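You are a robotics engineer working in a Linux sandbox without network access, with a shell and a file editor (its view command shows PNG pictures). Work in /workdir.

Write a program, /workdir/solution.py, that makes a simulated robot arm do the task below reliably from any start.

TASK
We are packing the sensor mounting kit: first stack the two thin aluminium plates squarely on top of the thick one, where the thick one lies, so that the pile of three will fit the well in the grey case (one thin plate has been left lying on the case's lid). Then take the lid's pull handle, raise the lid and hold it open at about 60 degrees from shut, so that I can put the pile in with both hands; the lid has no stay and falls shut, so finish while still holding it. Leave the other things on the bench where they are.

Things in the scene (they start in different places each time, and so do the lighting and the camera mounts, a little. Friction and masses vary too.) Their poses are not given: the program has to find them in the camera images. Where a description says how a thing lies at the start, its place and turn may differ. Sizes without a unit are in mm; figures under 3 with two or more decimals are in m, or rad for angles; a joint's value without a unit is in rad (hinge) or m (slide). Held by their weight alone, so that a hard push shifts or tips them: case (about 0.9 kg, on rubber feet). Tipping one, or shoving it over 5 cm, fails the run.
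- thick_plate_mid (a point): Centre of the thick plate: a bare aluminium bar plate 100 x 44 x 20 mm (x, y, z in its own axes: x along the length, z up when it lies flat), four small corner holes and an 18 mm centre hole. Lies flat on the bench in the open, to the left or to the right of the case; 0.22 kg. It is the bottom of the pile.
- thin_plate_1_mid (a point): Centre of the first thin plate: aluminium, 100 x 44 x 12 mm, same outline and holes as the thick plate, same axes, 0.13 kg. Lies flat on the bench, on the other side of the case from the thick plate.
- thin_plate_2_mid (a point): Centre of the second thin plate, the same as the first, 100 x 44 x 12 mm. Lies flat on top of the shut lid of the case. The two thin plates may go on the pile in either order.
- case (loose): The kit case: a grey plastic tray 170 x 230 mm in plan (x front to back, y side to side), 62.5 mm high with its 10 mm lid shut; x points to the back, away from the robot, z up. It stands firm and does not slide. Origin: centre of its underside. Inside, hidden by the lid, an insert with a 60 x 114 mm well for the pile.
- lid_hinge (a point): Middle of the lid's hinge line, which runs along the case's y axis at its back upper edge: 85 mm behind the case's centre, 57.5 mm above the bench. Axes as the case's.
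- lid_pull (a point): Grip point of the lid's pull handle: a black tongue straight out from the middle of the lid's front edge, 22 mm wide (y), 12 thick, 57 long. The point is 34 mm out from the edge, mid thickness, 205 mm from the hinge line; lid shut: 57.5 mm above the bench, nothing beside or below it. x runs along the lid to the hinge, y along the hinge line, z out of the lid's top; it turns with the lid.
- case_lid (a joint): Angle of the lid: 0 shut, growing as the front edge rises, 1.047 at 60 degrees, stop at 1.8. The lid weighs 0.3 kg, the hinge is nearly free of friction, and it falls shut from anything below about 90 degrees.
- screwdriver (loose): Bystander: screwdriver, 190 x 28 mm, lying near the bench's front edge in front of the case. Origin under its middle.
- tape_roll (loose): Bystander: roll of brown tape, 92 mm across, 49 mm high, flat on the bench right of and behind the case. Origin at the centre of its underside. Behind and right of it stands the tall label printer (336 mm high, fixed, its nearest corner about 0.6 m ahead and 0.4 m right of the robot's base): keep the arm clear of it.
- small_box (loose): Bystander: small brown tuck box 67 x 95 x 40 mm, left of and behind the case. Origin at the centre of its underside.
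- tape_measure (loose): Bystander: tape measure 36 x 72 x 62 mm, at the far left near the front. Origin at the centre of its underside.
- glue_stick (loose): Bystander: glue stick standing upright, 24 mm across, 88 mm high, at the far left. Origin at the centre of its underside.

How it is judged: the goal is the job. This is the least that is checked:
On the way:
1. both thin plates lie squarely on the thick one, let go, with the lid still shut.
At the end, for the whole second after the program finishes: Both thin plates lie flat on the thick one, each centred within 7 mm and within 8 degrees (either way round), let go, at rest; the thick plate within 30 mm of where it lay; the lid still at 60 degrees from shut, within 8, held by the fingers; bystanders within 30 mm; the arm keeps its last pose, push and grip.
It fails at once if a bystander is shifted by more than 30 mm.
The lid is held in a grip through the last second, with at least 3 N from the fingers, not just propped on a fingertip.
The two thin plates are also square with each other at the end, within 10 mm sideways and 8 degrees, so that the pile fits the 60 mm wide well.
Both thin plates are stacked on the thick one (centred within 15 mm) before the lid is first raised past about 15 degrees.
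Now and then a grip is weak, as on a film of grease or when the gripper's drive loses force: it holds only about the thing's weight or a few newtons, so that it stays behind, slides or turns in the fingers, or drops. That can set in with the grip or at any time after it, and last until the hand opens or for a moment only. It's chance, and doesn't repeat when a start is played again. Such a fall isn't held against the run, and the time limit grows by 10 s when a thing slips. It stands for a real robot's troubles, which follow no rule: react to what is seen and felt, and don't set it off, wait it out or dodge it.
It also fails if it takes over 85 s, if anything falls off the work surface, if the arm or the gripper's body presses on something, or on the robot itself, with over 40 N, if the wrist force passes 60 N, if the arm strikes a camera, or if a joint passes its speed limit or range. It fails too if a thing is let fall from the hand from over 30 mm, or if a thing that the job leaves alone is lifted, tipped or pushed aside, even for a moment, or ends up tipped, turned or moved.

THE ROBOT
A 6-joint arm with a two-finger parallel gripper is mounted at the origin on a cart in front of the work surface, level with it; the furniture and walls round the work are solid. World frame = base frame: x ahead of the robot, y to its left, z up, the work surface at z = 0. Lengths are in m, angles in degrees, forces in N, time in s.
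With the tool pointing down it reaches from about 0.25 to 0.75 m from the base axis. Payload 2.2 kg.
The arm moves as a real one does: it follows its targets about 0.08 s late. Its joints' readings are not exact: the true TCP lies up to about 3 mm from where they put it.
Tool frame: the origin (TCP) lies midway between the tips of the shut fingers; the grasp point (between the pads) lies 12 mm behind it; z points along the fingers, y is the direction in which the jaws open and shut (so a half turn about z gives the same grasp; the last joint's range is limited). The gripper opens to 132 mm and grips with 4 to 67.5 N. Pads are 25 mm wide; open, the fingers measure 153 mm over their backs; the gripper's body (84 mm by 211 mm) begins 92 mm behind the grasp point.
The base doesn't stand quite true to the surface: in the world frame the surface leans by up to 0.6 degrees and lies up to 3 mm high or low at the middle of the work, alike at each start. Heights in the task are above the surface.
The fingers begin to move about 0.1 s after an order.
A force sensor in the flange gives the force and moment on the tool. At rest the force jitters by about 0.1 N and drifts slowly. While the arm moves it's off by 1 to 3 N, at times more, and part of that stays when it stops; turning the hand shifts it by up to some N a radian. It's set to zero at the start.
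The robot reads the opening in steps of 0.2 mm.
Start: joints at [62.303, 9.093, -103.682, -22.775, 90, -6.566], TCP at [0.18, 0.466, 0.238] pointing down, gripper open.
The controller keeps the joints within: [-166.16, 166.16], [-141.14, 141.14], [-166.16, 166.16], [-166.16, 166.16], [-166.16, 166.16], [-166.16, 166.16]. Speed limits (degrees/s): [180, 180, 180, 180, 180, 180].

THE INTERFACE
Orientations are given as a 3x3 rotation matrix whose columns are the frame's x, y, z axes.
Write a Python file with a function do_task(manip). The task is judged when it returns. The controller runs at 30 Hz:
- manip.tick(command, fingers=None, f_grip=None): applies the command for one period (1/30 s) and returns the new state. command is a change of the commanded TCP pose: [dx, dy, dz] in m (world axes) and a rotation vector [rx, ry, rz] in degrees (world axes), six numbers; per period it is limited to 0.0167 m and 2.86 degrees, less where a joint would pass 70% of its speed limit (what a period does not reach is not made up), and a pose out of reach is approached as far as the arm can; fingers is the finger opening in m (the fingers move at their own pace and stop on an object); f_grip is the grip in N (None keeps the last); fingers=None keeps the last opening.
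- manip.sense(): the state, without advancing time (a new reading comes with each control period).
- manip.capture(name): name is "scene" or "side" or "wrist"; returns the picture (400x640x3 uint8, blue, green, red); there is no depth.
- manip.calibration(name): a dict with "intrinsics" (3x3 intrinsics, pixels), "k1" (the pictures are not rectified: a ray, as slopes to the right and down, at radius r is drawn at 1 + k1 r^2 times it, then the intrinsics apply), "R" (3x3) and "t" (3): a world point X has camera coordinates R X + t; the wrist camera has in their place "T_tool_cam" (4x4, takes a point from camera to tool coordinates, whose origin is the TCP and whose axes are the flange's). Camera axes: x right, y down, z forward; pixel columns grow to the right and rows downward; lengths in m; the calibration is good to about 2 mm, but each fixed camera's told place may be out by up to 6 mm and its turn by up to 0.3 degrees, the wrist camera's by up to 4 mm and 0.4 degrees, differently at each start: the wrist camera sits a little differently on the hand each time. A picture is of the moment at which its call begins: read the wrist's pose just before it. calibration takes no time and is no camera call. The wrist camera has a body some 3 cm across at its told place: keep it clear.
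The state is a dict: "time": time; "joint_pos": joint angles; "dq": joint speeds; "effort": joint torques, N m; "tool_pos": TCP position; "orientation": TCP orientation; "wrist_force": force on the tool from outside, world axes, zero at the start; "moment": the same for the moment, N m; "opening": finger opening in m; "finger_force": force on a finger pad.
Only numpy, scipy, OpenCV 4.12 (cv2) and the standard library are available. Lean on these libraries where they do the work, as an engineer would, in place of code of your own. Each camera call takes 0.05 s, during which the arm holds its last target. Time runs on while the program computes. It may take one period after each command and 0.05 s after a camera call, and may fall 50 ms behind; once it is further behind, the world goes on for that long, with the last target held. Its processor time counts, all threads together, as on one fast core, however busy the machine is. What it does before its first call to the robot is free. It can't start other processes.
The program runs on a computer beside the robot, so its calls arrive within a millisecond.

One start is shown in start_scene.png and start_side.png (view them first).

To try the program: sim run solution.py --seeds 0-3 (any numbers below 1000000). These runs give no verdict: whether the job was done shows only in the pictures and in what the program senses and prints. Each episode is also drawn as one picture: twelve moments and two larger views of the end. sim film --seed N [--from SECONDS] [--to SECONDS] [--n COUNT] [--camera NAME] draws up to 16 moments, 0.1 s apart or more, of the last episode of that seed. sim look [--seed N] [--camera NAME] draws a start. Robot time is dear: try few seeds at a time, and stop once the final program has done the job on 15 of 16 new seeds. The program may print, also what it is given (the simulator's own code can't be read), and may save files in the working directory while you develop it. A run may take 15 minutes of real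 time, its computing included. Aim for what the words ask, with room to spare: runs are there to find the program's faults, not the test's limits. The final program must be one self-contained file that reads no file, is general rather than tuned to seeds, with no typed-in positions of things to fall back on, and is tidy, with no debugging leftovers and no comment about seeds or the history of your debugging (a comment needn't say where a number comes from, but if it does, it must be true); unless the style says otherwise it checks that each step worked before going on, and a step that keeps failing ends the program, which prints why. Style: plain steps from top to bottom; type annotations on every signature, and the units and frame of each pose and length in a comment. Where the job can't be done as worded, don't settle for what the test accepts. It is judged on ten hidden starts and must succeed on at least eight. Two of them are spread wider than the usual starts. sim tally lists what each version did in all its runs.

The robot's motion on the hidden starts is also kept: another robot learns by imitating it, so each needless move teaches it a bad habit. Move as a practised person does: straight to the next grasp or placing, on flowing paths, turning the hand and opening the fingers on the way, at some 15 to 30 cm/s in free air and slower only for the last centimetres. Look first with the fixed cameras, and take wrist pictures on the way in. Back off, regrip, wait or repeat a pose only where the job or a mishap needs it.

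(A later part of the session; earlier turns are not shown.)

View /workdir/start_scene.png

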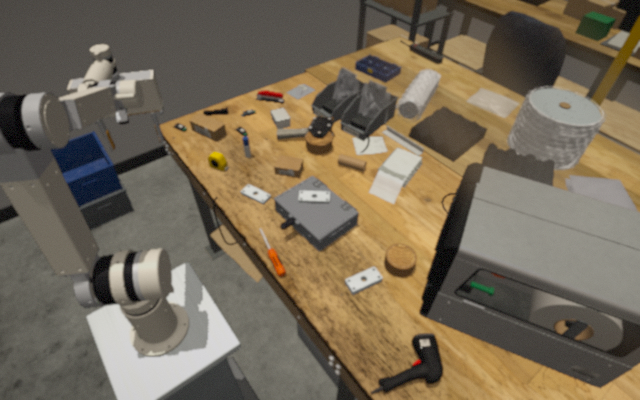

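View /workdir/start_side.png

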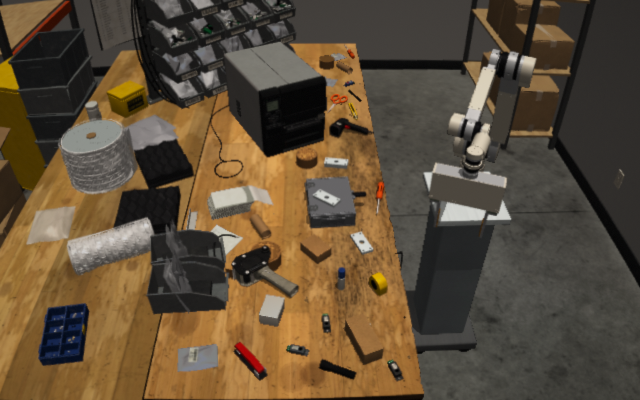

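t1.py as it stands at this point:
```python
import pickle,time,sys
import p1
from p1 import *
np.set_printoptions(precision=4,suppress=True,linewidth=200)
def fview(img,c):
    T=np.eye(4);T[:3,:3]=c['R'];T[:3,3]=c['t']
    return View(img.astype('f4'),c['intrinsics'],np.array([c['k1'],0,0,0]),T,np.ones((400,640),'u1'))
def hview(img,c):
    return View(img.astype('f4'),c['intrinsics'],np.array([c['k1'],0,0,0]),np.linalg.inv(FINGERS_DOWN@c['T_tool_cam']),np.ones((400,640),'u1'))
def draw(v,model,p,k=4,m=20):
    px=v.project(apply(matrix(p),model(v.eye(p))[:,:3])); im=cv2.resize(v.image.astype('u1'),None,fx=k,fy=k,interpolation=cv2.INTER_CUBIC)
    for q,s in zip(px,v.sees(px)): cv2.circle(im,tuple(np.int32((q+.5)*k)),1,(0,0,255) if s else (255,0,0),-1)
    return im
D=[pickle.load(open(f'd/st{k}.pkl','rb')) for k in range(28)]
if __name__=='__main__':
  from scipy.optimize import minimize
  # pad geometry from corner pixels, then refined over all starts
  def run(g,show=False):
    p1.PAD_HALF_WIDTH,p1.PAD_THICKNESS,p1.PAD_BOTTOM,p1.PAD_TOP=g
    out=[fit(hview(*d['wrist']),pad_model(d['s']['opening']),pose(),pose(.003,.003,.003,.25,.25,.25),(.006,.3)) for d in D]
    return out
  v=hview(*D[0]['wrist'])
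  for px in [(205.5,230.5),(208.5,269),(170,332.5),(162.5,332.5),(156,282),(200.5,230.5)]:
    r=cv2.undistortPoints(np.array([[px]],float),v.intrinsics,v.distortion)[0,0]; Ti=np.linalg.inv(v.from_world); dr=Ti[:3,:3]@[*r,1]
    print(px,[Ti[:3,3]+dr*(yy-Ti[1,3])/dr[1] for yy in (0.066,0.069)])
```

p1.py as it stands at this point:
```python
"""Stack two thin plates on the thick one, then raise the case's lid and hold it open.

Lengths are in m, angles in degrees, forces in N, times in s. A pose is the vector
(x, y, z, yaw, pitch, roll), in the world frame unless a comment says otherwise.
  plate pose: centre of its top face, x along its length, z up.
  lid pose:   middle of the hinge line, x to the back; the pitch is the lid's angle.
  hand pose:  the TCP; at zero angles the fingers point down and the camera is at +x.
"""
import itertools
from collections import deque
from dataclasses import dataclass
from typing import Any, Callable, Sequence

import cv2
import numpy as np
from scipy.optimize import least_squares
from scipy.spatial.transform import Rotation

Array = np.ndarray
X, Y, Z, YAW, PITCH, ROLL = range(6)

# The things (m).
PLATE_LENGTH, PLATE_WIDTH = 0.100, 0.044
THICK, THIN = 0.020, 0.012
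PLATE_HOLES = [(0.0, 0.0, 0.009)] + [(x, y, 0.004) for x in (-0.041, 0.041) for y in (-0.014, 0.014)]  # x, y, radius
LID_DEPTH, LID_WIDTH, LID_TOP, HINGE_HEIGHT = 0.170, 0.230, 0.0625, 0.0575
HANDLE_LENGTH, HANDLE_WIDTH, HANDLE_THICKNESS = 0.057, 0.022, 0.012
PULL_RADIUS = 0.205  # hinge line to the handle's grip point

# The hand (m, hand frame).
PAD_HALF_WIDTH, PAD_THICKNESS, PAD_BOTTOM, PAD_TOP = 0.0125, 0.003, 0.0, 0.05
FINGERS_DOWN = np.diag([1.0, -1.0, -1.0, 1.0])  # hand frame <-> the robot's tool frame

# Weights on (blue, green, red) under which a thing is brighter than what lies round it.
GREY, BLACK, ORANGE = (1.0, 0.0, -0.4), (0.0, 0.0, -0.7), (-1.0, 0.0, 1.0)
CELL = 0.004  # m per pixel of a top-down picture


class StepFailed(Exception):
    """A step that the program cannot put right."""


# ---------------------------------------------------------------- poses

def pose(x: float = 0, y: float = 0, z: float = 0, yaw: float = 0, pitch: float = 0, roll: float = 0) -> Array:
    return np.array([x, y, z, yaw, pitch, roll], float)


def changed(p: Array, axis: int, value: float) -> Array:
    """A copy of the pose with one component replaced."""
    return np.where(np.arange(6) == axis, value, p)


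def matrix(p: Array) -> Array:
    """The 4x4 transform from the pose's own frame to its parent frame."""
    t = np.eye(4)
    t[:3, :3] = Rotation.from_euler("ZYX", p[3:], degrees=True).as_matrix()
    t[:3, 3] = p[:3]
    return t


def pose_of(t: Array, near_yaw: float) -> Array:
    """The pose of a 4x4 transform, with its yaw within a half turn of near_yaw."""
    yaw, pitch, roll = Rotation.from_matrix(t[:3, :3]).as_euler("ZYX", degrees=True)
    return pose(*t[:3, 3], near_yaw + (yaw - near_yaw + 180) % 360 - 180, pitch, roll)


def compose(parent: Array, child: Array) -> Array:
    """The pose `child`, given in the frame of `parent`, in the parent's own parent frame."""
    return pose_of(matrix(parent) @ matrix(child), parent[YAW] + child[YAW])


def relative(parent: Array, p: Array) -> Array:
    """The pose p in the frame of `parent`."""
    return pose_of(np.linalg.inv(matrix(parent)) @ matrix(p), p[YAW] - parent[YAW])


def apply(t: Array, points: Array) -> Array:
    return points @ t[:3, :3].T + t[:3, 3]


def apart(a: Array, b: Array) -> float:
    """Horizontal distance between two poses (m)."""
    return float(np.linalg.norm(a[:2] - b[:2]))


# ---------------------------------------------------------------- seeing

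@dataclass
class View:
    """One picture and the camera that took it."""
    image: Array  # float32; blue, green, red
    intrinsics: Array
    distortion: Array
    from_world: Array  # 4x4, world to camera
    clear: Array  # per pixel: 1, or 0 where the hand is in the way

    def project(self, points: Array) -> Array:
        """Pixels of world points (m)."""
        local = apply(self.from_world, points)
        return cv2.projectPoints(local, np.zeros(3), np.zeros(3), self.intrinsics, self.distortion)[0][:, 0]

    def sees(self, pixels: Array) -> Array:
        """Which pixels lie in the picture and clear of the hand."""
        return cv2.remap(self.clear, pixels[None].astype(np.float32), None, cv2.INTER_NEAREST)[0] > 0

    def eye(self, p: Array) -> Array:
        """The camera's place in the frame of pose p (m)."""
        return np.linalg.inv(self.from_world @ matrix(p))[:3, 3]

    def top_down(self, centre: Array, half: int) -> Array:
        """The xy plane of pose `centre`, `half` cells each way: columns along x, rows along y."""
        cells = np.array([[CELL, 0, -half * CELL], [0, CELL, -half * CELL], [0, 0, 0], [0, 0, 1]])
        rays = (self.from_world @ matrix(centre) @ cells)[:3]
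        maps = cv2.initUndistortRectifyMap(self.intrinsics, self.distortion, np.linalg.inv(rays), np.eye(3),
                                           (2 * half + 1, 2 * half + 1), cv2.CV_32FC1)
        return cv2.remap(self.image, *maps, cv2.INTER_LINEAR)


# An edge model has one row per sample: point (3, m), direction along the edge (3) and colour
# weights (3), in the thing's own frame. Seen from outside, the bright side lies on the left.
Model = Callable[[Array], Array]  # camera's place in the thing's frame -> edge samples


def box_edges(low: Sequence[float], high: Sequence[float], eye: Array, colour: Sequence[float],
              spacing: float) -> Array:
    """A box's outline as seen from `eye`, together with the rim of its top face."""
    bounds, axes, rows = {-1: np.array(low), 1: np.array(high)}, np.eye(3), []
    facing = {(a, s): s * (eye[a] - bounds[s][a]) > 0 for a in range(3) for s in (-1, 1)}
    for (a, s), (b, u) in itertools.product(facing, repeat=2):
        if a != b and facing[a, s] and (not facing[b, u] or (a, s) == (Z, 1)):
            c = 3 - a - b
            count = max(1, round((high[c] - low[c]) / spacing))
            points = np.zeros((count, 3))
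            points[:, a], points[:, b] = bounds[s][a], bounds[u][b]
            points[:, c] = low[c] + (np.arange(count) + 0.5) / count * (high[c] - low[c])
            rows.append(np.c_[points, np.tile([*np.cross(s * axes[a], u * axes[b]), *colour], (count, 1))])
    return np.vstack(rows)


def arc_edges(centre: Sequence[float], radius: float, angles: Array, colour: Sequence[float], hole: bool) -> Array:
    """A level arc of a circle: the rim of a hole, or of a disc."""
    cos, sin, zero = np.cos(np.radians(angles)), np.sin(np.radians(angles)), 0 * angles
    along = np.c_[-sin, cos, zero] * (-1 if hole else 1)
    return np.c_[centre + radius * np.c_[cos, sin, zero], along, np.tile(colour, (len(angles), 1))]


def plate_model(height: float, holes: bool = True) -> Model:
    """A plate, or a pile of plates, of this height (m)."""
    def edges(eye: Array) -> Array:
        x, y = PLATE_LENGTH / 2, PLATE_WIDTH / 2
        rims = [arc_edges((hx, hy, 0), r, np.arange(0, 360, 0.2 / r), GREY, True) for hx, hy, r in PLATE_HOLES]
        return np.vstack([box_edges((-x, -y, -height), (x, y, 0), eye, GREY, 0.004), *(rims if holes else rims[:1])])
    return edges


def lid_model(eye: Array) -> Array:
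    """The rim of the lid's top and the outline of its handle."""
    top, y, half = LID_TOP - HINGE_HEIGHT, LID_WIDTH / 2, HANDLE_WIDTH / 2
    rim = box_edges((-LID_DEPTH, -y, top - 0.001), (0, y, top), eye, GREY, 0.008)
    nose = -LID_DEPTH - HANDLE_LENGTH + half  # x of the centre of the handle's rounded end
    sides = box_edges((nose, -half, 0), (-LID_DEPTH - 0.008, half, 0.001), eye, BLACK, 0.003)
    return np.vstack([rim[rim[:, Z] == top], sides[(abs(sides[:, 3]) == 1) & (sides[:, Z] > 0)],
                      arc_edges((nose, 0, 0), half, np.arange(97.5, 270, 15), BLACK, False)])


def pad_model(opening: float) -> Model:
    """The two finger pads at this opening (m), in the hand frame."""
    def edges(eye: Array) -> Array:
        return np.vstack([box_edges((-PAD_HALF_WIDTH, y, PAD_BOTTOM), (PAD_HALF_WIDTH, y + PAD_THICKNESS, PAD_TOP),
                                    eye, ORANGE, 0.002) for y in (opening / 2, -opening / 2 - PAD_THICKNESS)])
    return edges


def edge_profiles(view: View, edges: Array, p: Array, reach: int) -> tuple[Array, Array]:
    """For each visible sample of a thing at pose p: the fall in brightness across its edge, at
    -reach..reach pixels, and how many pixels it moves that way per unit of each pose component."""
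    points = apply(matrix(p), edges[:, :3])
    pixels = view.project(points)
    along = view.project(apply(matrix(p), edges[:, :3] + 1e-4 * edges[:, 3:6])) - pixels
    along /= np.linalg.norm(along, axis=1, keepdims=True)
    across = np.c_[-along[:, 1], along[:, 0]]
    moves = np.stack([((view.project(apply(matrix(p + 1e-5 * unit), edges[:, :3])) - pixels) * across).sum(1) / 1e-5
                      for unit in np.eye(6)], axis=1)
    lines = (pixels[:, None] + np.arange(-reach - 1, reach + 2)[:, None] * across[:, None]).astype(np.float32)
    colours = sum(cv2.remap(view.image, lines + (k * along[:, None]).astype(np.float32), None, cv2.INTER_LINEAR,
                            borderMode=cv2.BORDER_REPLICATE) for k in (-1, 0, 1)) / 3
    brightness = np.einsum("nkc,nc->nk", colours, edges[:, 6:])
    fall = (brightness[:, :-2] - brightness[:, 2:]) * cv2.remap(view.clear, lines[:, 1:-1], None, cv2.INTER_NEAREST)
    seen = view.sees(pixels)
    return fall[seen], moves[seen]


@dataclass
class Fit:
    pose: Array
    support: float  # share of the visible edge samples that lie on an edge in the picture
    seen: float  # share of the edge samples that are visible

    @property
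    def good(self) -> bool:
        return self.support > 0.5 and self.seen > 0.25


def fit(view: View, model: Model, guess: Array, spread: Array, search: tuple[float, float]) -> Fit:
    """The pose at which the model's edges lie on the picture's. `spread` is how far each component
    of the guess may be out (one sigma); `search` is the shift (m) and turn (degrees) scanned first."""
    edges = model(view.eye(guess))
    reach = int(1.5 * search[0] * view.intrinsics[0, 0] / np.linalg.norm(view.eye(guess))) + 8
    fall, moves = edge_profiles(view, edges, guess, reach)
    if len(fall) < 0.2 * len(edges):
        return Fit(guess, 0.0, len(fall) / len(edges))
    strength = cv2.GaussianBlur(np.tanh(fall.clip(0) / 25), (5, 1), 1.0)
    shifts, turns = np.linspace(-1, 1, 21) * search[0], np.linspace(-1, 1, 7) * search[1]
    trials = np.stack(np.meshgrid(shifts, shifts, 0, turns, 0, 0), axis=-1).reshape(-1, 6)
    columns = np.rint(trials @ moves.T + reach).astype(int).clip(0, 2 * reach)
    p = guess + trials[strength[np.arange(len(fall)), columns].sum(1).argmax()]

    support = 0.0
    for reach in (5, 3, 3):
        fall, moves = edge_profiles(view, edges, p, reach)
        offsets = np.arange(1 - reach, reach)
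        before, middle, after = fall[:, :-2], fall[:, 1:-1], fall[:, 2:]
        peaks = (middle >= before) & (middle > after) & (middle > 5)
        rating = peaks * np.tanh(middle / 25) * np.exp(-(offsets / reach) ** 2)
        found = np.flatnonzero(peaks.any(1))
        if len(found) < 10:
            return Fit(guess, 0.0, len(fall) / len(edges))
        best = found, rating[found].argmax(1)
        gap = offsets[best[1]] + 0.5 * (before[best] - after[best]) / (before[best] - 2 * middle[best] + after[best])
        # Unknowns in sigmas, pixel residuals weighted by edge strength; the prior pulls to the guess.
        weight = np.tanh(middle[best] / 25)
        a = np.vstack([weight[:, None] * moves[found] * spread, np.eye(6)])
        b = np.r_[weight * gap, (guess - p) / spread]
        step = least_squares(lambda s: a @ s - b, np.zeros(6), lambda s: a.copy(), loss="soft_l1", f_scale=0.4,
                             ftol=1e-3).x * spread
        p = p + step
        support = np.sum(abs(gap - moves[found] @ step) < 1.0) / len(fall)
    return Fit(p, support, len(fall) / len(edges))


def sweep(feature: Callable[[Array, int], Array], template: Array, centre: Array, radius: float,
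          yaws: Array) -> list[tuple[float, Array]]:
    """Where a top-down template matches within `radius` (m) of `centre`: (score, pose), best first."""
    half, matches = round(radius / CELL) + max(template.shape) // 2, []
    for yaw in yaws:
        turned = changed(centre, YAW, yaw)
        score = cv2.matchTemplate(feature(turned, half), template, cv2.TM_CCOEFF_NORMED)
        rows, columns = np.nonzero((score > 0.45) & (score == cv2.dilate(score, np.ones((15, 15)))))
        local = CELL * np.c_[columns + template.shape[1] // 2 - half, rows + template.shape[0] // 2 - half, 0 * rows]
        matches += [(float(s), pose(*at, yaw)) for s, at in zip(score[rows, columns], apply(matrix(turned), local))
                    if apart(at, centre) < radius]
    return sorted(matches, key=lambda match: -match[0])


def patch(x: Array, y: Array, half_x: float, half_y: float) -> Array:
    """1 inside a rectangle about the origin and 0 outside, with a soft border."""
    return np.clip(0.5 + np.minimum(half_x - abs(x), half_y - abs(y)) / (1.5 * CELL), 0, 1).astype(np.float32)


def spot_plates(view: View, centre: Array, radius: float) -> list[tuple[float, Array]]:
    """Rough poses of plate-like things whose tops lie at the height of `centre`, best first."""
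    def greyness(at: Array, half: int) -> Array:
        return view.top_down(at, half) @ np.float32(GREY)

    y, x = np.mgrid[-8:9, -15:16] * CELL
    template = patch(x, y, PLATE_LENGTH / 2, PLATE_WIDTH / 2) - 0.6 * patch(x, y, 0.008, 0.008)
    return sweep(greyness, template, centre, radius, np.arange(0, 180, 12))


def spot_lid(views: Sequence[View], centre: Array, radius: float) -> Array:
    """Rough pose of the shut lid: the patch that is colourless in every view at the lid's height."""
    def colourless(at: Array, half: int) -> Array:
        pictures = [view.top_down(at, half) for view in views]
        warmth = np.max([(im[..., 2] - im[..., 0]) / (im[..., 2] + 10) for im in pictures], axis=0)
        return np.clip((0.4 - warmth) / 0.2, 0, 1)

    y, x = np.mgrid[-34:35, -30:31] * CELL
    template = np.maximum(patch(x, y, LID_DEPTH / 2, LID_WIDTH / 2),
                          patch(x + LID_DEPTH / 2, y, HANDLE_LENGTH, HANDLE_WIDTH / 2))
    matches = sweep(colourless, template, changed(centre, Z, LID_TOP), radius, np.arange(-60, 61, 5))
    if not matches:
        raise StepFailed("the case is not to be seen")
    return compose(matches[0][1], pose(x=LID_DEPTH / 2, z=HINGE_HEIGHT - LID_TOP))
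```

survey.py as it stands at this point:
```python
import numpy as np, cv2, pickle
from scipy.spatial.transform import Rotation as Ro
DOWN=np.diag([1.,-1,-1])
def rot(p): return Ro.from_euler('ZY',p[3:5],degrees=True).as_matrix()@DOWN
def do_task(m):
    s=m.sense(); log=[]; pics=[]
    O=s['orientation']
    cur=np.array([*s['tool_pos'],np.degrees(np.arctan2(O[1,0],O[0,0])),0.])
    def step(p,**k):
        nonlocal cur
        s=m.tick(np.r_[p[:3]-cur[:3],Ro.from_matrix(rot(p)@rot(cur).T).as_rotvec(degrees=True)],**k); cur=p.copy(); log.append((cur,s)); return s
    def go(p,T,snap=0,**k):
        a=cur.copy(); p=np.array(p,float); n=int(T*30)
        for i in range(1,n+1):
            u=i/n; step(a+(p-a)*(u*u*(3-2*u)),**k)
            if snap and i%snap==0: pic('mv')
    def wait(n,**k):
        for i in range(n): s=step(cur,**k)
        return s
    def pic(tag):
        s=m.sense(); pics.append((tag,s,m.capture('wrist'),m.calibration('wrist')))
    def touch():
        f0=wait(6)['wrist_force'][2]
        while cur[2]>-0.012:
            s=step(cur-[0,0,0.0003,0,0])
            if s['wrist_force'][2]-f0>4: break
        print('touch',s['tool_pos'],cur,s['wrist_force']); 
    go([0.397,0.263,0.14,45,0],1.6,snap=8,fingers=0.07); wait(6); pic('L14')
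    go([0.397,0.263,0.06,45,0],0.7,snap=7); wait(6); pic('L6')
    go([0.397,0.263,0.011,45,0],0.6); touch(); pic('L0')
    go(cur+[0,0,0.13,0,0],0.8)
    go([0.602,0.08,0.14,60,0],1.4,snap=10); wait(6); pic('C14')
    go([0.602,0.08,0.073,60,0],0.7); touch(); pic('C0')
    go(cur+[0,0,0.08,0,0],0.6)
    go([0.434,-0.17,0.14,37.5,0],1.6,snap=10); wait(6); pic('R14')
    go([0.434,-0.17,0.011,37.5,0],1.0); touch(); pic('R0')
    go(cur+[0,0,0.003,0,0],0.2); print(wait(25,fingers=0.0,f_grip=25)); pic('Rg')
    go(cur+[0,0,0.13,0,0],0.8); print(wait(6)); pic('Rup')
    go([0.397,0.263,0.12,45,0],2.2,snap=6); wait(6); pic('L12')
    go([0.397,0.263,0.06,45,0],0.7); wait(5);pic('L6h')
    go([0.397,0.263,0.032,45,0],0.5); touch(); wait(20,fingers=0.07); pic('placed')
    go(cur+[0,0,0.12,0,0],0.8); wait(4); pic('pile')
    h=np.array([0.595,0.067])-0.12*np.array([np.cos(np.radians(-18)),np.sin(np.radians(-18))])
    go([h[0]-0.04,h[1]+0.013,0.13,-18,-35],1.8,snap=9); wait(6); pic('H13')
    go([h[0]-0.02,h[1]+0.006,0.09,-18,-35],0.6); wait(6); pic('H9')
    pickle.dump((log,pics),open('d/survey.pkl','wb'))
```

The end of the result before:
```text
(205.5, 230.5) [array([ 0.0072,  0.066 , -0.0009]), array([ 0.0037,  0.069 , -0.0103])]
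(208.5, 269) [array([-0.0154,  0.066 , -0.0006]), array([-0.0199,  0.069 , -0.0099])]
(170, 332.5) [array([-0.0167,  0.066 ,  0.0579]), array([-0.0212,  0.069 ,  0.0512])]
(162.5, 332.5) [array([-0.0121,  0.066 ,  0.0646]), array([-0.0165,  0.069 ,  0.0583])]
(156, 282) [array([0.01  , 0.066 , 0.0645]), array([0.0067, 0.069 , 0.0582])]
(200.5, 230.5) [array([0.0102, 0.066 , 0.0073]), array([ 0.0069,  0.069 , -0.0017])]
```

```bash
cd /workdir; cat > t2.py <<'E'
from t1 import *
def run(g):
    p1.PAD_HALF_WIDTH,p1.PAD_THICKNESS,p1.PAD_BOTTOM,p1.PAD_TOP=g
    return [fit(hview(*d['wrist']),pad_model(d['s']['opening']),pose(),pose(.003,.003,.003,.25,.25,.25),(.006,.3)) for d in D]
for g in [(.0125,.003,0,.058),(.0115,.003,0,.058),(.011,.003,0,.058),(.0115,.0025,0,.058),(.0115,.003,0,.057),(.0115,.003,0.001,.058),(.0115,.003,0.001,.059),(.0115,.003,0,.059),(.0115,.003,0,.060)]:
    t=time.time();o=run(g); P=np.array([f.pose for f in o])*[1e3,1e3,1e3,1,1,1]
    print(g,np.mean([f.support for f in o]).round(3),min(f.support for f in o).round(2),P.mean(0),P.std(0),(time.time()-t)/28)
o=run((.0115,.003,0,.058))
cv2.imwrite('a.png',np.vstack([np.hstack([(lambda im:np.hstack([im[840:1400,560:920],im[840:1400,1740:2100]]))(draw(hview(*D[k]['wrist']),pad_model(.1323),o[k].pose)) for k in r]) for r in ((0,1),(2,3))]))
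E
OMP_NUM_THREADS=1 python3 t2.py
```

View /workdir/a.png

```text
(0.0125, 0.003, 0, 0.058) 0.568 0.42 [-1.1338  0.3503  1.6181  0.6755  0.2454 -0.6379] [1.6563 1.7578 1.1827 0.535  0.3524 0.5227] 0.04653788464409964
(0.0115, 0.003, 0, 0.058) 0.883 0.75 [-0.3001  0.2613  1.9039  0.6179 -0.0258 -0.1694] [1.6993 1.7672 1.1995 0.4065 0.105  0.2557] 0.03713146277836391
(0.011, 0.003, 0, 0.058) 0.836 0.73 [-0.1213  0.1826  2.2138  0.6143 -0.0504 -0.3909] [1.6978 1.7606 1.3574 0.411  0.08   0.3699] 0.03711460317884173
(0.0115, 0.0025, 0, 0.058) 0.828 0.76 [ 0.017   0.2588  2.3363  0.689  -0.0562 -0.3254] [1.6863 1.7398 1.2193 0.3998 0.0936 0.2928] 0.03772681951522827
(0.0115, 0.003, 0, 0.057) 0.796 0.68 [-0.3294  0.1764  1.8173  0.5134  0.0131 -0.1459] [1.701  1.7117 1.0265 0.3396 0.111  0.2548] 0.03575142792293003
(0.0115, 0.003, 0.001, 0.058) 0.821 0.71 [-0.3158  0.1287  1.5335  0.527   0.0004 -0.2434] [1.7018 1.7472 0.7324 0.4234 0.1159 0.3186] 0.03554563011441912
(0.0115, 0.003, 0.001, 0.059) 0.924 0.75 [-0.2895  0.125   1.5264  0.4758 -0.0329 -0.1531] [1.7033 1.7338 1.2388 0.4237 0.0978 0.2658] 0.03956312792641776
(0.0115, 0.003, 0, 0.059) 0.935 0.84 [-0.3243  0.2348  1.5475  0.5538  0.01   -0.1025] [1.7033 1.7243 1.2621 0.4828 0.0962 0.1654] 0.03821495601109096
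(0.0115, 0.003, 0, 0.06) 0.943 0.87 [-0.3516  0.1108  0.9996  0.4034  0.0598 -0.0459] [1.7026 1.7806 1.2371 0.4427 0.0892 0.1559] 0.036730127675192695
```

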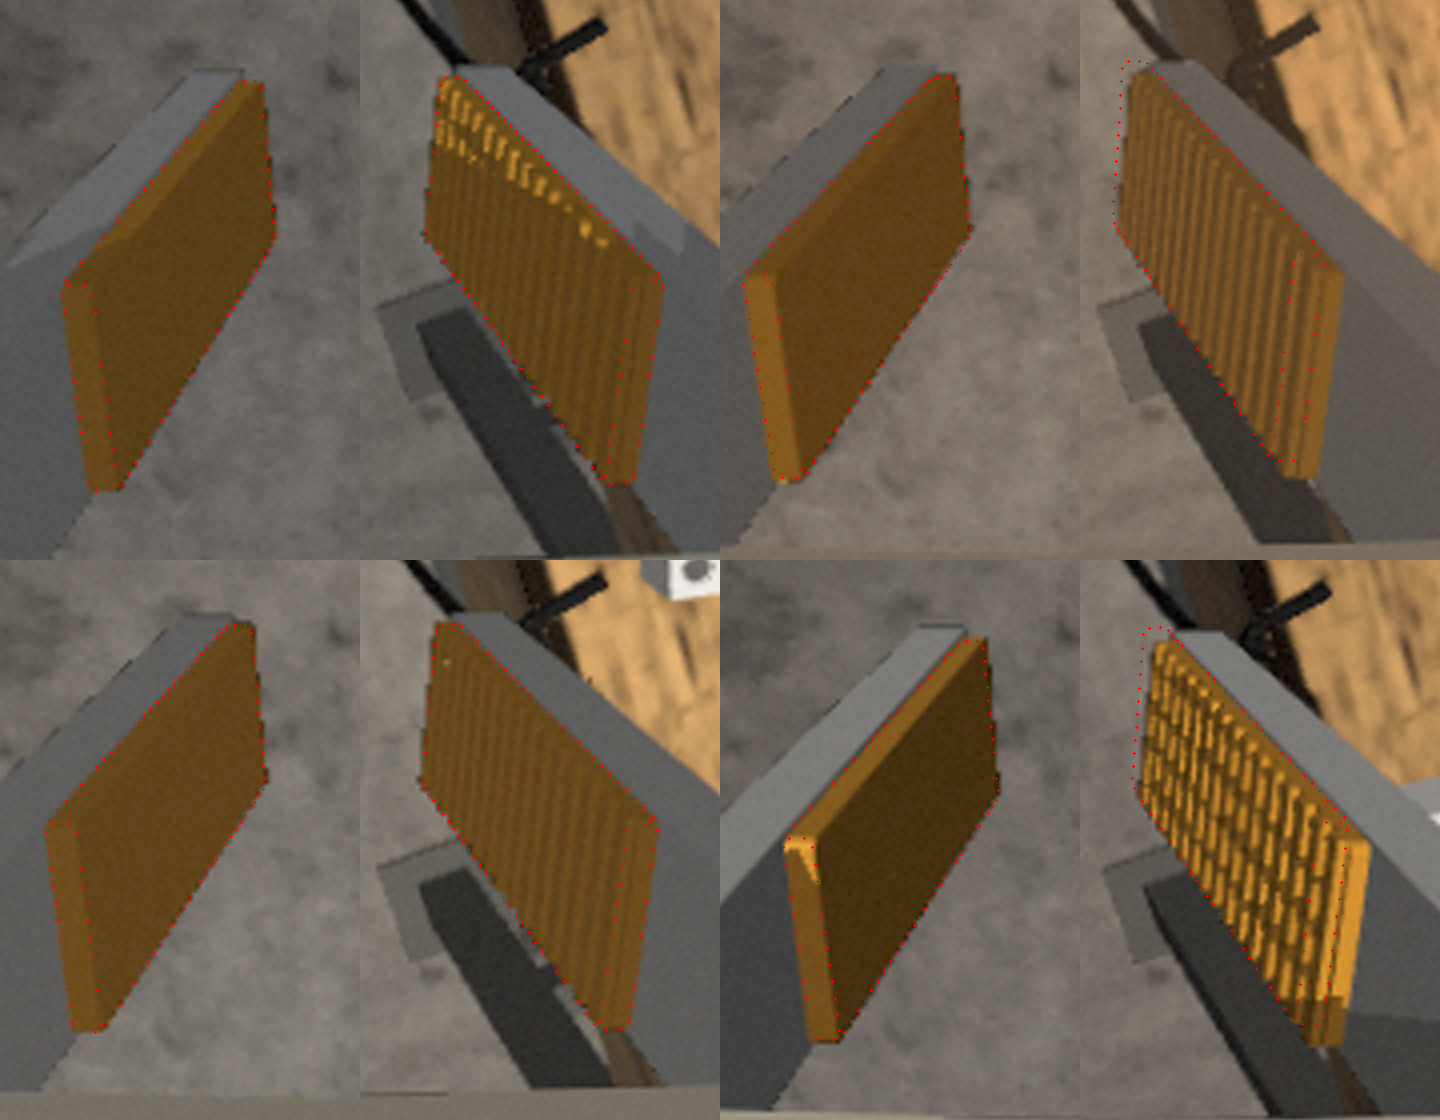

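```bash
cd /workdir; python3 - <<'E'
s=open('p1.py').read()
s=s.replace('''        return cv2.projectPoints(local, np.zeros(3), np.zeros(3), self.intrinsics, self.distortion)[0][:, 0]
''','''        slopes = (local[:, :2] / local[:, 2:].clip(0.01)).clip(-1.2, 1.2)
        slopes *= 1 + self.distortion[0] * (slopes ** 2).sum(1, keepdims=True)
        return slopes @ self.intrinsics[:2, :2].T + self.intrinsics[:2, 2]
''')
s=s.replace('''              spacing: float) -> Array:
    """A box's outline as seen from `eye`, together with the rim of its top face."""''','''              spacing: float, rim: bool = True) -> Array:
    """A box's outline as seen from `eye`, with or without the whole rim of its top face."""''')
s=s.replace("or (a, s) == (Z, 1))","or (rim and (a, s) == (Z, 1)))")
s=s.replace("eye, ORANGE, 0.002) for","eye, ORANGE, 0.002, rim=False)\n                          for")
open('p1.py','w').write(s)
E
cat > t2.py <<'E'
from t1 import *
def hv(d):
    v=hview(*d['wrist']); v.image=150*v.image/(v.image[...,2:]+10); return v
V=[hv(d) for d in D]
def run(g):
    p1.PAD_HALF_WIDTH,p1.PAD_THICKNESS,p1.PAD_BOTTOM,p1.PAD_TOP=g
    o=[]
    for v,d in zip(V,D):
        f=fit(v,pad_model(d['s']['opening']),pose(),pose(.003,.003,.003,.4,.25,.25),(.006,.3))
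        o.append(f)
    return o
if __name__=='__main__':
 for g in [(.0115,.003,0,.059),(.0115,.003,0,.060),(.0115,.003,0,.061),(.0115,.003,0.001,.060),(.0115,.003,0.001,.061),(.0115,.003,0.001,.062),(.0115,.003,0.002,.062),(.0112,.003,0.001,.061),(.0118,.003,0.001,.061),(.0115,.0027,0.001,.061),(.0115,.0033,0.001,.061)]:
    t=time.time();o=run(g); P=np.array([f.pose for f in o])*[1e3,1e3,1e3,1,1,1]
    print(g,np.mean([f.support for f in o]).round(3),min(f.support for f in o).round(2),P.mean(0),P.std(0),(time.time()-t)/28)
 o=run((.0115,.003,0.001,.061))
 for f in o: print(f.pose*[1e3,1e3,1e3,1,1,1],f.support)
E
OMP_NUM_THREADS=1 python3 t2.py
```

```text
(0.0115, 0.003, 0, 0.059) 0.999 0.99 [-0.3017 -0.247   2.7778  0.0353 -0.0236 -0.0339] [1.706  1.6505 1.6707 0.1489 0.1011 0.1544] 0.03128554139818464
(0.0115, 0.003, 0, 0.06) 0.996 0.99 [-0.3312 -0.2517  1.9619  0.0334  0.0162 -0.0435] [1.7063 1.651  1.6673 0.1491 0.0958 0.1555] 0.027621516159602573
(0.0115, 0.003, 0, 0.061) 0.934 0.9 [-0.3452 -0.2292  1.0458  0.0344  0.0364 -0.0097] [1.7044 1.6449 1.6627 0.1478 0.0969 0.1411] 0.02979998929159982
(0.0115, 0.003, 0.001, 0.06) 0.999 0.99 [-0.3012 -0.2475  1.7788  0.0353 -0.0238 -0.034 ] [1.7062 1.6518 1.67   0.1491 0.1008 0.1541] 0.023411248411451067
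(0.0115, 0.003, 0.001, 0.061) 0.996 0.99 [-0.3316 -0.2526  0.9626  0.0333  0.0164 -0.0434] [1.7064 1.6524 1.6665 0.1491 0.0961 0.1553] 0.026381705488477434
(0.0115, 0.003, 0.001, 0.062) 0.934 0.9 [-0.3459 -0.2291  0.0471  0.0344  0.0364 -0.0096] [1.7044 1.6461 1.6647 0.1484 0.097  0.1416] 0.0306715794972011
(0.0115, 0.003, 0.002, 0.062) 0.996 0.99 [-0.3317 -0.2534 -0.0358  0.0332  0.016  -0.0436] [1.7067 1.6535 1.666  0.1491 0.0962 0.1553] 0.03151473828724453
(0.0112, 0.003, 0.001, 0.061) 0.996 0.99 [-0.2195 -0.2446  1.0151  0.0525 -0.0371 -0.0339] [1.7058 1.6528 1.6656 0.1465 0.0899 0.1513] 0.025274591786520823
(0.0118, 0.003, 0.001, 0.061) 0.967 0.94 [-0.4648 -0.2622  0.9479  0.0325  0.0916 -0.0682] [1.702  1.6519 1.6658 0.1476 0.0922 0.1497] 0.031857269150870185
(0.0115, 0.0027, 0.001, 0.061) 0.995 0.99 [-0.1323 -0.2522  1.4637  0.0333 -0.0003 -0.0489] [1.7012 1.6478 1.662  0.1485 0.095  0.1569] 0.028109891074044362
(0.0115, 0.0033, 0.001, 0.061) 0.991 0.97 [-0.5207 -0.2422  0.4558  0.0392  0.0121 -0.0231] [1.7104 1.6556 1.6705 0.1481 0.092  0.1461] 0.03043309279850551
[-1.9833 -1.4709  1.3581  0.1807  0.0393  0.2454] 1.0
[-1.4433  2.2573  0.8919  0.1708  0.054   0.0412] 1.0
[ 0.3462 -0.4781  1.9139  0.0708  0.054   0.1004] 1.0
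[-2.654  -1.2428 -0.2245 -0.1607 -0.0023 -0.1678] 0.9943181818181818
[ 3.1047 -1.506  -1.3046 -0.1118 -0.0276 -0.1017] 1.0
[-0.04   -1.6226  3.2795  0.1427  0.0572  0.0691] 1.0
[ 0.9731 -0.5246 -2.7413  0.2571  0.0844  0.0286] 1.0
[-0.1638  0.4656  1.2348  0.2557  0.176  -0.1022] 0.9886363636363636
[-2.9042 -2.0357 -1.0175  0.0552  0.0205 -0.3936] 0.9943181818181818
[-2.0874  2.1987 -1.7216  0.1527  0.0108  0.1343] 0.9886363636363636
[ 0.4673 -2.2163  1.3523  0.0652 -0.1275 -0.1172] 1.0
[-0.8291  0.6907  1.19   -0.1295  0.0242 -0.2467] 0.9943181818181818
[ 1.4163 -0.0162  2.8576 -0.029   0.0298  0.0982] 1.0
[ 0.309  -2.7265  1.9288  0.01   -0.1309 -0.2201] 1.0
[-1.4244 -1.2793  0.9394  0.0211 -0.0339  0.1163] 1.0
[ 0.3789  3.2697  2.9365 -0.0242  0.2924  0.0988] 0.9886363636363636
[ 2.5431  0.0124  2.932  -0.1767 -0.0016 -0.1864] 1.0
[-1.9957  0.0418  2.4295 -0.041   0.0384 -0.1333] 0.9886363636363636
[-2.1413 -1.0908  2.9238 -0.16   -0.0185 -0.0539] 0.9943181818181818
[-0.5043  1.6087  0.2269 -0.2468 -0.1758 -0.0335] 1.0
[ 0.1031 -0.5557  1.8696  0.147   0.1614  0.0512] 0.9943181818181818
[ 1.5497 -0.8963  1.3726  0.0954 -0.0203 -0.2724] 0.9943181818181818
[-1.0128 -1.1174 -1.0591  0.2337 -0.0951 -0.0835] 0.9943181818181818
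[-0.8655 -1.0454  3.644  -0.1101  0.1174 -0.1437] 1.0
[ 3.4521  2.6939 -0.9636  0.1834 -0.0523  0.0982] 0.9886363636363636
[-1.4206  2.1819  0.5116  0.2013 -0.0537  0.1361] 1.0
[-3.0195  0.5189  1.3488 -0.2164  0.074   0.0964] 0.9943181818181818
[ 0.5606 -3.1879 -1.1563  0.0954 -0.0364 -0.2723] 0.9943181818181818
```

```bash
cd /workdir; sed -i 's/= 0.0125, 0.003, 0.0, 0.05/= 0.0115, 0.003, 0.0025, 0.0618/' p1.py; cat > t3.py <<'E'
from t1 import *
from t2 import V
log,pics=pickle.load(open('d/survey.pkl','rb'))
f=fit(V[0],pad_model(.1323),pose(),pose(.003,.003,.003,.4,.25,.25),(.006,.3)); print(f)
cam=np.linalg.inv(matrix(f.pose))@FINGERS_DOWN@pics[0][3]['T_tool_cam']
def wv(i):
    _,s,img,c=pics[i]; T=np.eye(4);T[:3,:3]=s['orientation'];T[:3,3]=s['tool_pos']; H=T@FINGERS_DOWN
    m=np.ones((400,640),'u1'); m[345:]=0
    return View(img.astype('f4'),c['intrinsics'],np.array([c['k1'],0,0,0]),np.linalg.inv(H@cam),m),pose_of(H,0)
ims=[]
for ids,g,h in (([2,3,4,5,6,7,8,9,10,11,16,32,33],pose(.397,.263,.02,45),.02),([14,15,16,17,47,48],pose(.602,.08,.0745,60),.012),([20,21,22,23,24],pose(.434,-.17,.012,37.5),.012),([39,40],pose(.397,.263,.032,45),.032)):
  for i in ids:
    v,H=wv(i); t=time.time(); f=fit(v,plate_model(h),g,pose(.01,.01,.005,5,.3,.3),(.02,9)); t=time.time()-t
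    print(i,pics[i][0],f.pose*[1e3,1e3,1e3,1,1,1],round(f.support,2),round(f.seen,2),'rel',relative(H,f.pose)[:3]*1e3,round(t,3))
    if i in (6,16,22,33,40,48) and len(ims)<9:
        c=np.int32(v.project(f.pose[None,:3])[0]*4).clip(320,[2240,1280]); ims.append(draw(v,plate_model(h),f.pose)[c[1]-320:c[1]+320,c[0]-320:c[0]+320])
ims+=[ims[0]*0]*(8-len(ims))
cv2.imwrite('a.png',np.vstack([np.hstack(ims[:3]),np.hstack(ims[3:6])]))
L=compose(pose(.595,.067,.0575,-18),pose(.085))
for i in (15,16,17,32,33,43,44,45,46,47,48):
    v,H=wv(i); f=fit(v,lid_model,L,pose(.01,.01,.004,3,.3,.3),(.02,5)); print(i,f.pose*[1e3,1e3,1e3,1,1,1],f.support,f.seen)
cv2.imwrite('b.png',draw(v,lid_model,f.pose)[:1100,500:2200])
E
OMP_NUM_THREADS=1 python3 t3.py
```

View /workdir/a.png

View /workdir/b.png

```text
Fit(pose=array([-0.002 , -0.0015,  0.0005,  0.1802,  0.0298,  0.2513]), support=np.float64(1.0), seen=1.0)
2 mv [399.7397 259.6368  20.9082  46.4775   1.6345  -0.0579] 0.98 1.0 rel [ -37.826  -170.6867 -177.2655] 0.102
3 mv [400.0007 258.784   20.5442  46.7593   2.2539  -0.0398] 0.8 1.0 rel [ -14.4888 -101.1198 -156.4945] 0.085
4 mv [399.7342 258.4922  20.9787  46.8915   2.171   -2.1618] 0.89 1.0 rel [  -4.5862  -40.1984 -135.2669] 0.034
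5 mv [399.7021 257.7438  20.1706  47.3391   1.7404  -0.0098] 0.86 1.0 rel [  -1.6776   -7.9845 -121.7396] 0.025
6 L14 [399.6934 257.733   20.4688  47.3824   1.3292  -0.0039] 0.87 1.0 rel [  -1.2387   -5.6929 -119.8528] 0.038
7 mv [399.7398 257.6986  20.8227  47.3741   0.7235  -0.0071] 0.84 1.0 rel [  -6.1575   -4.1115 -112.5902] 0.027
8 mv [399.7365 257.6732  21.0058  47.3852   0.3057  -0.0058] 0.83 1.0 rel [ -4.745   -4.6127 -75.1488] 0.03
9 mv [399.6484 257.5108  20.6216  47.383    0.2765  -0.0156] 0.77 1.0 rel [ -3.4962  -5.1273 -43.8479] 0.022
10 L6 [399.6528 257.5182  20.6398  47.3603   0.2755  -0.0186] 0.75 1.0 rel [ -2.7191  -5.3811 -39.8685] 0.021
11 L0 [399.4714 257.1906  20.3802  47.3797   0.0707  -0.0151] 0.69 0.87 rel [-2.7545 -5.5943 20.7251] 0.018
16 C14 [399.3454 255.0705  21.3974  47.6311   0.2613  -0.0193] 0.89 0.77 rel [  49.6748  261.9591 -119.5894] 0.02
32 mv [399.3064 256.4403  22.4458  47.4151  -0.0096  -0.0104] 0.88 1.0 rel [  91.7895  112.4873 -104.0143] 0.041
33 mv [399.5326 256.9495  22.5265  47.4332   0.018   -0.0157] 0.89 1.0 rel [  59.5407   69.7926 -103.2305] 0.02
14 mv [605.0695  72.5276  77.3195  63.4151   0.0305  -0.0322] 0.47 1.0 rel [-17.9404 -82.6642 -62.2184] 0.044
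15 mv [604.8311  71.9103  77.4351  63.472    0.1891   0.002 ] 0.64 1.0 rel [-10.0225 -16.3487 -64.4553] 0.038
16 C14 [604.554   71.2373  75.9299  63.4871   0.949   -0.0039] 0.65 1.0 rel [ -7.4217  -7.5761 -65.0934] 0.024
17 C0 [604.5915  71.3597  76.6171  63.4908  -0.0032  -0.0082] 0.55 0.89 rel [-6.6841 -6.5411 12.4857] 0.043
47 H13 [602.6294  73.4033  78.7516  63.4947   0.0713  -0.0129] 0.78 1.0 rel [ 105.9464    8.3006 -139.0224] 0.052
48 H9 [602.8196  73.1965  78.0225  63.5349   0.0403  -0.052 ] 0.7 1.0 rel [115.1842   7.4214 -94.1428] 0.033
20 mv [ 441.6166 -172.8803   17.2698   38.2756    0.0248   -1.3909] 0.91 0.82 rel [-111.7415  -28.2445 -124.005 ] 0.032
21 mv [ 440.759  -173.9405   16.2704   37.9196    0.0836   -0.0059] 0.85 1.0 rel [ -32.426   -17.7494 -124.6463] 0.034
22 R14 [ 440.3979 -174.2849   15.345    37.8598    1.2905   -0.0088] 0.84 1.0 rel [   2.2467   -7.323  -125.5656] 0.025
23 R0 [ 439.8923 -174.4689   14.6624   37.877     0.1528   -0.0367] 0.76 1.0 rel [ 1.8757 -7.076  12.7974] 0.038
24 Rg [ 435.1133 -167.9815   16.0135   36.517     0.2913   -0.0102] 0.78 1.0 rel [ 2.5368  0.0602 12.5175] 0.062
39 placed [398.323  264.9965  26.671   44.4719   4.6617   0.0125] 0.53 1.0 rel [1.4092 0.5827 7.3196] 0.035
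40 pile [399.9142 266.2139  32.1074  44.2886   4.8774   0.0108] 0.76 1.0 rel [   7.3519   -0.7076 -103.0326] 0.032
15 [686.0792  36.3458  55.5197 -15.9387   0.9052  -0.1773] 0.47413793103448276 0.8405797101449275
16 [685.644   34.9059  54.6468 -16.1408   1.7077  -0.4661] 0.5042735042735043 0.8478260869565217
17 [684.8627  35.0421  57.6162 -16.075   -0.5392  -0.0257] 0.59 0.7246376811594203
32 [685.6719  37.6096  59.2431 -15.8976   0.1137   0.2865] 0.6301369863013698 0.5289855072463768
33 [685.8913  37.271   58.4677 -16.0101   0.0626   0.0986] 0.56 0.5434782608695652
43 [684.9325  35.6308  60.163  -16.4812   0.0171  -1.0511] 0.72 0.5434782608695652
44 [685.6177  36.4518  57.7751 -16.0278  -0.0235   0.0273] 0.9393939393939394 0.717391304347826
45 [685.3358  36.5965  57.423  -15.9711  -0.0641   0.0026] 0.9615384615384616 0.7536231884057971
46 [685.1749  36.5511  57.5332 -15.9879  -0.2138   0.0729] 0.9180327868852459 0.8840579710144928
47 [685.163   36.6069  57.4231 -15.9843  -0.1654   0.0339] 0.9391304347826087 0.8333333333333334
48 [684.8318  36.461   57.2847 -15.9667  -0.0766  -0.045 ] 0.9607843137254902 0.7391304347826086
```

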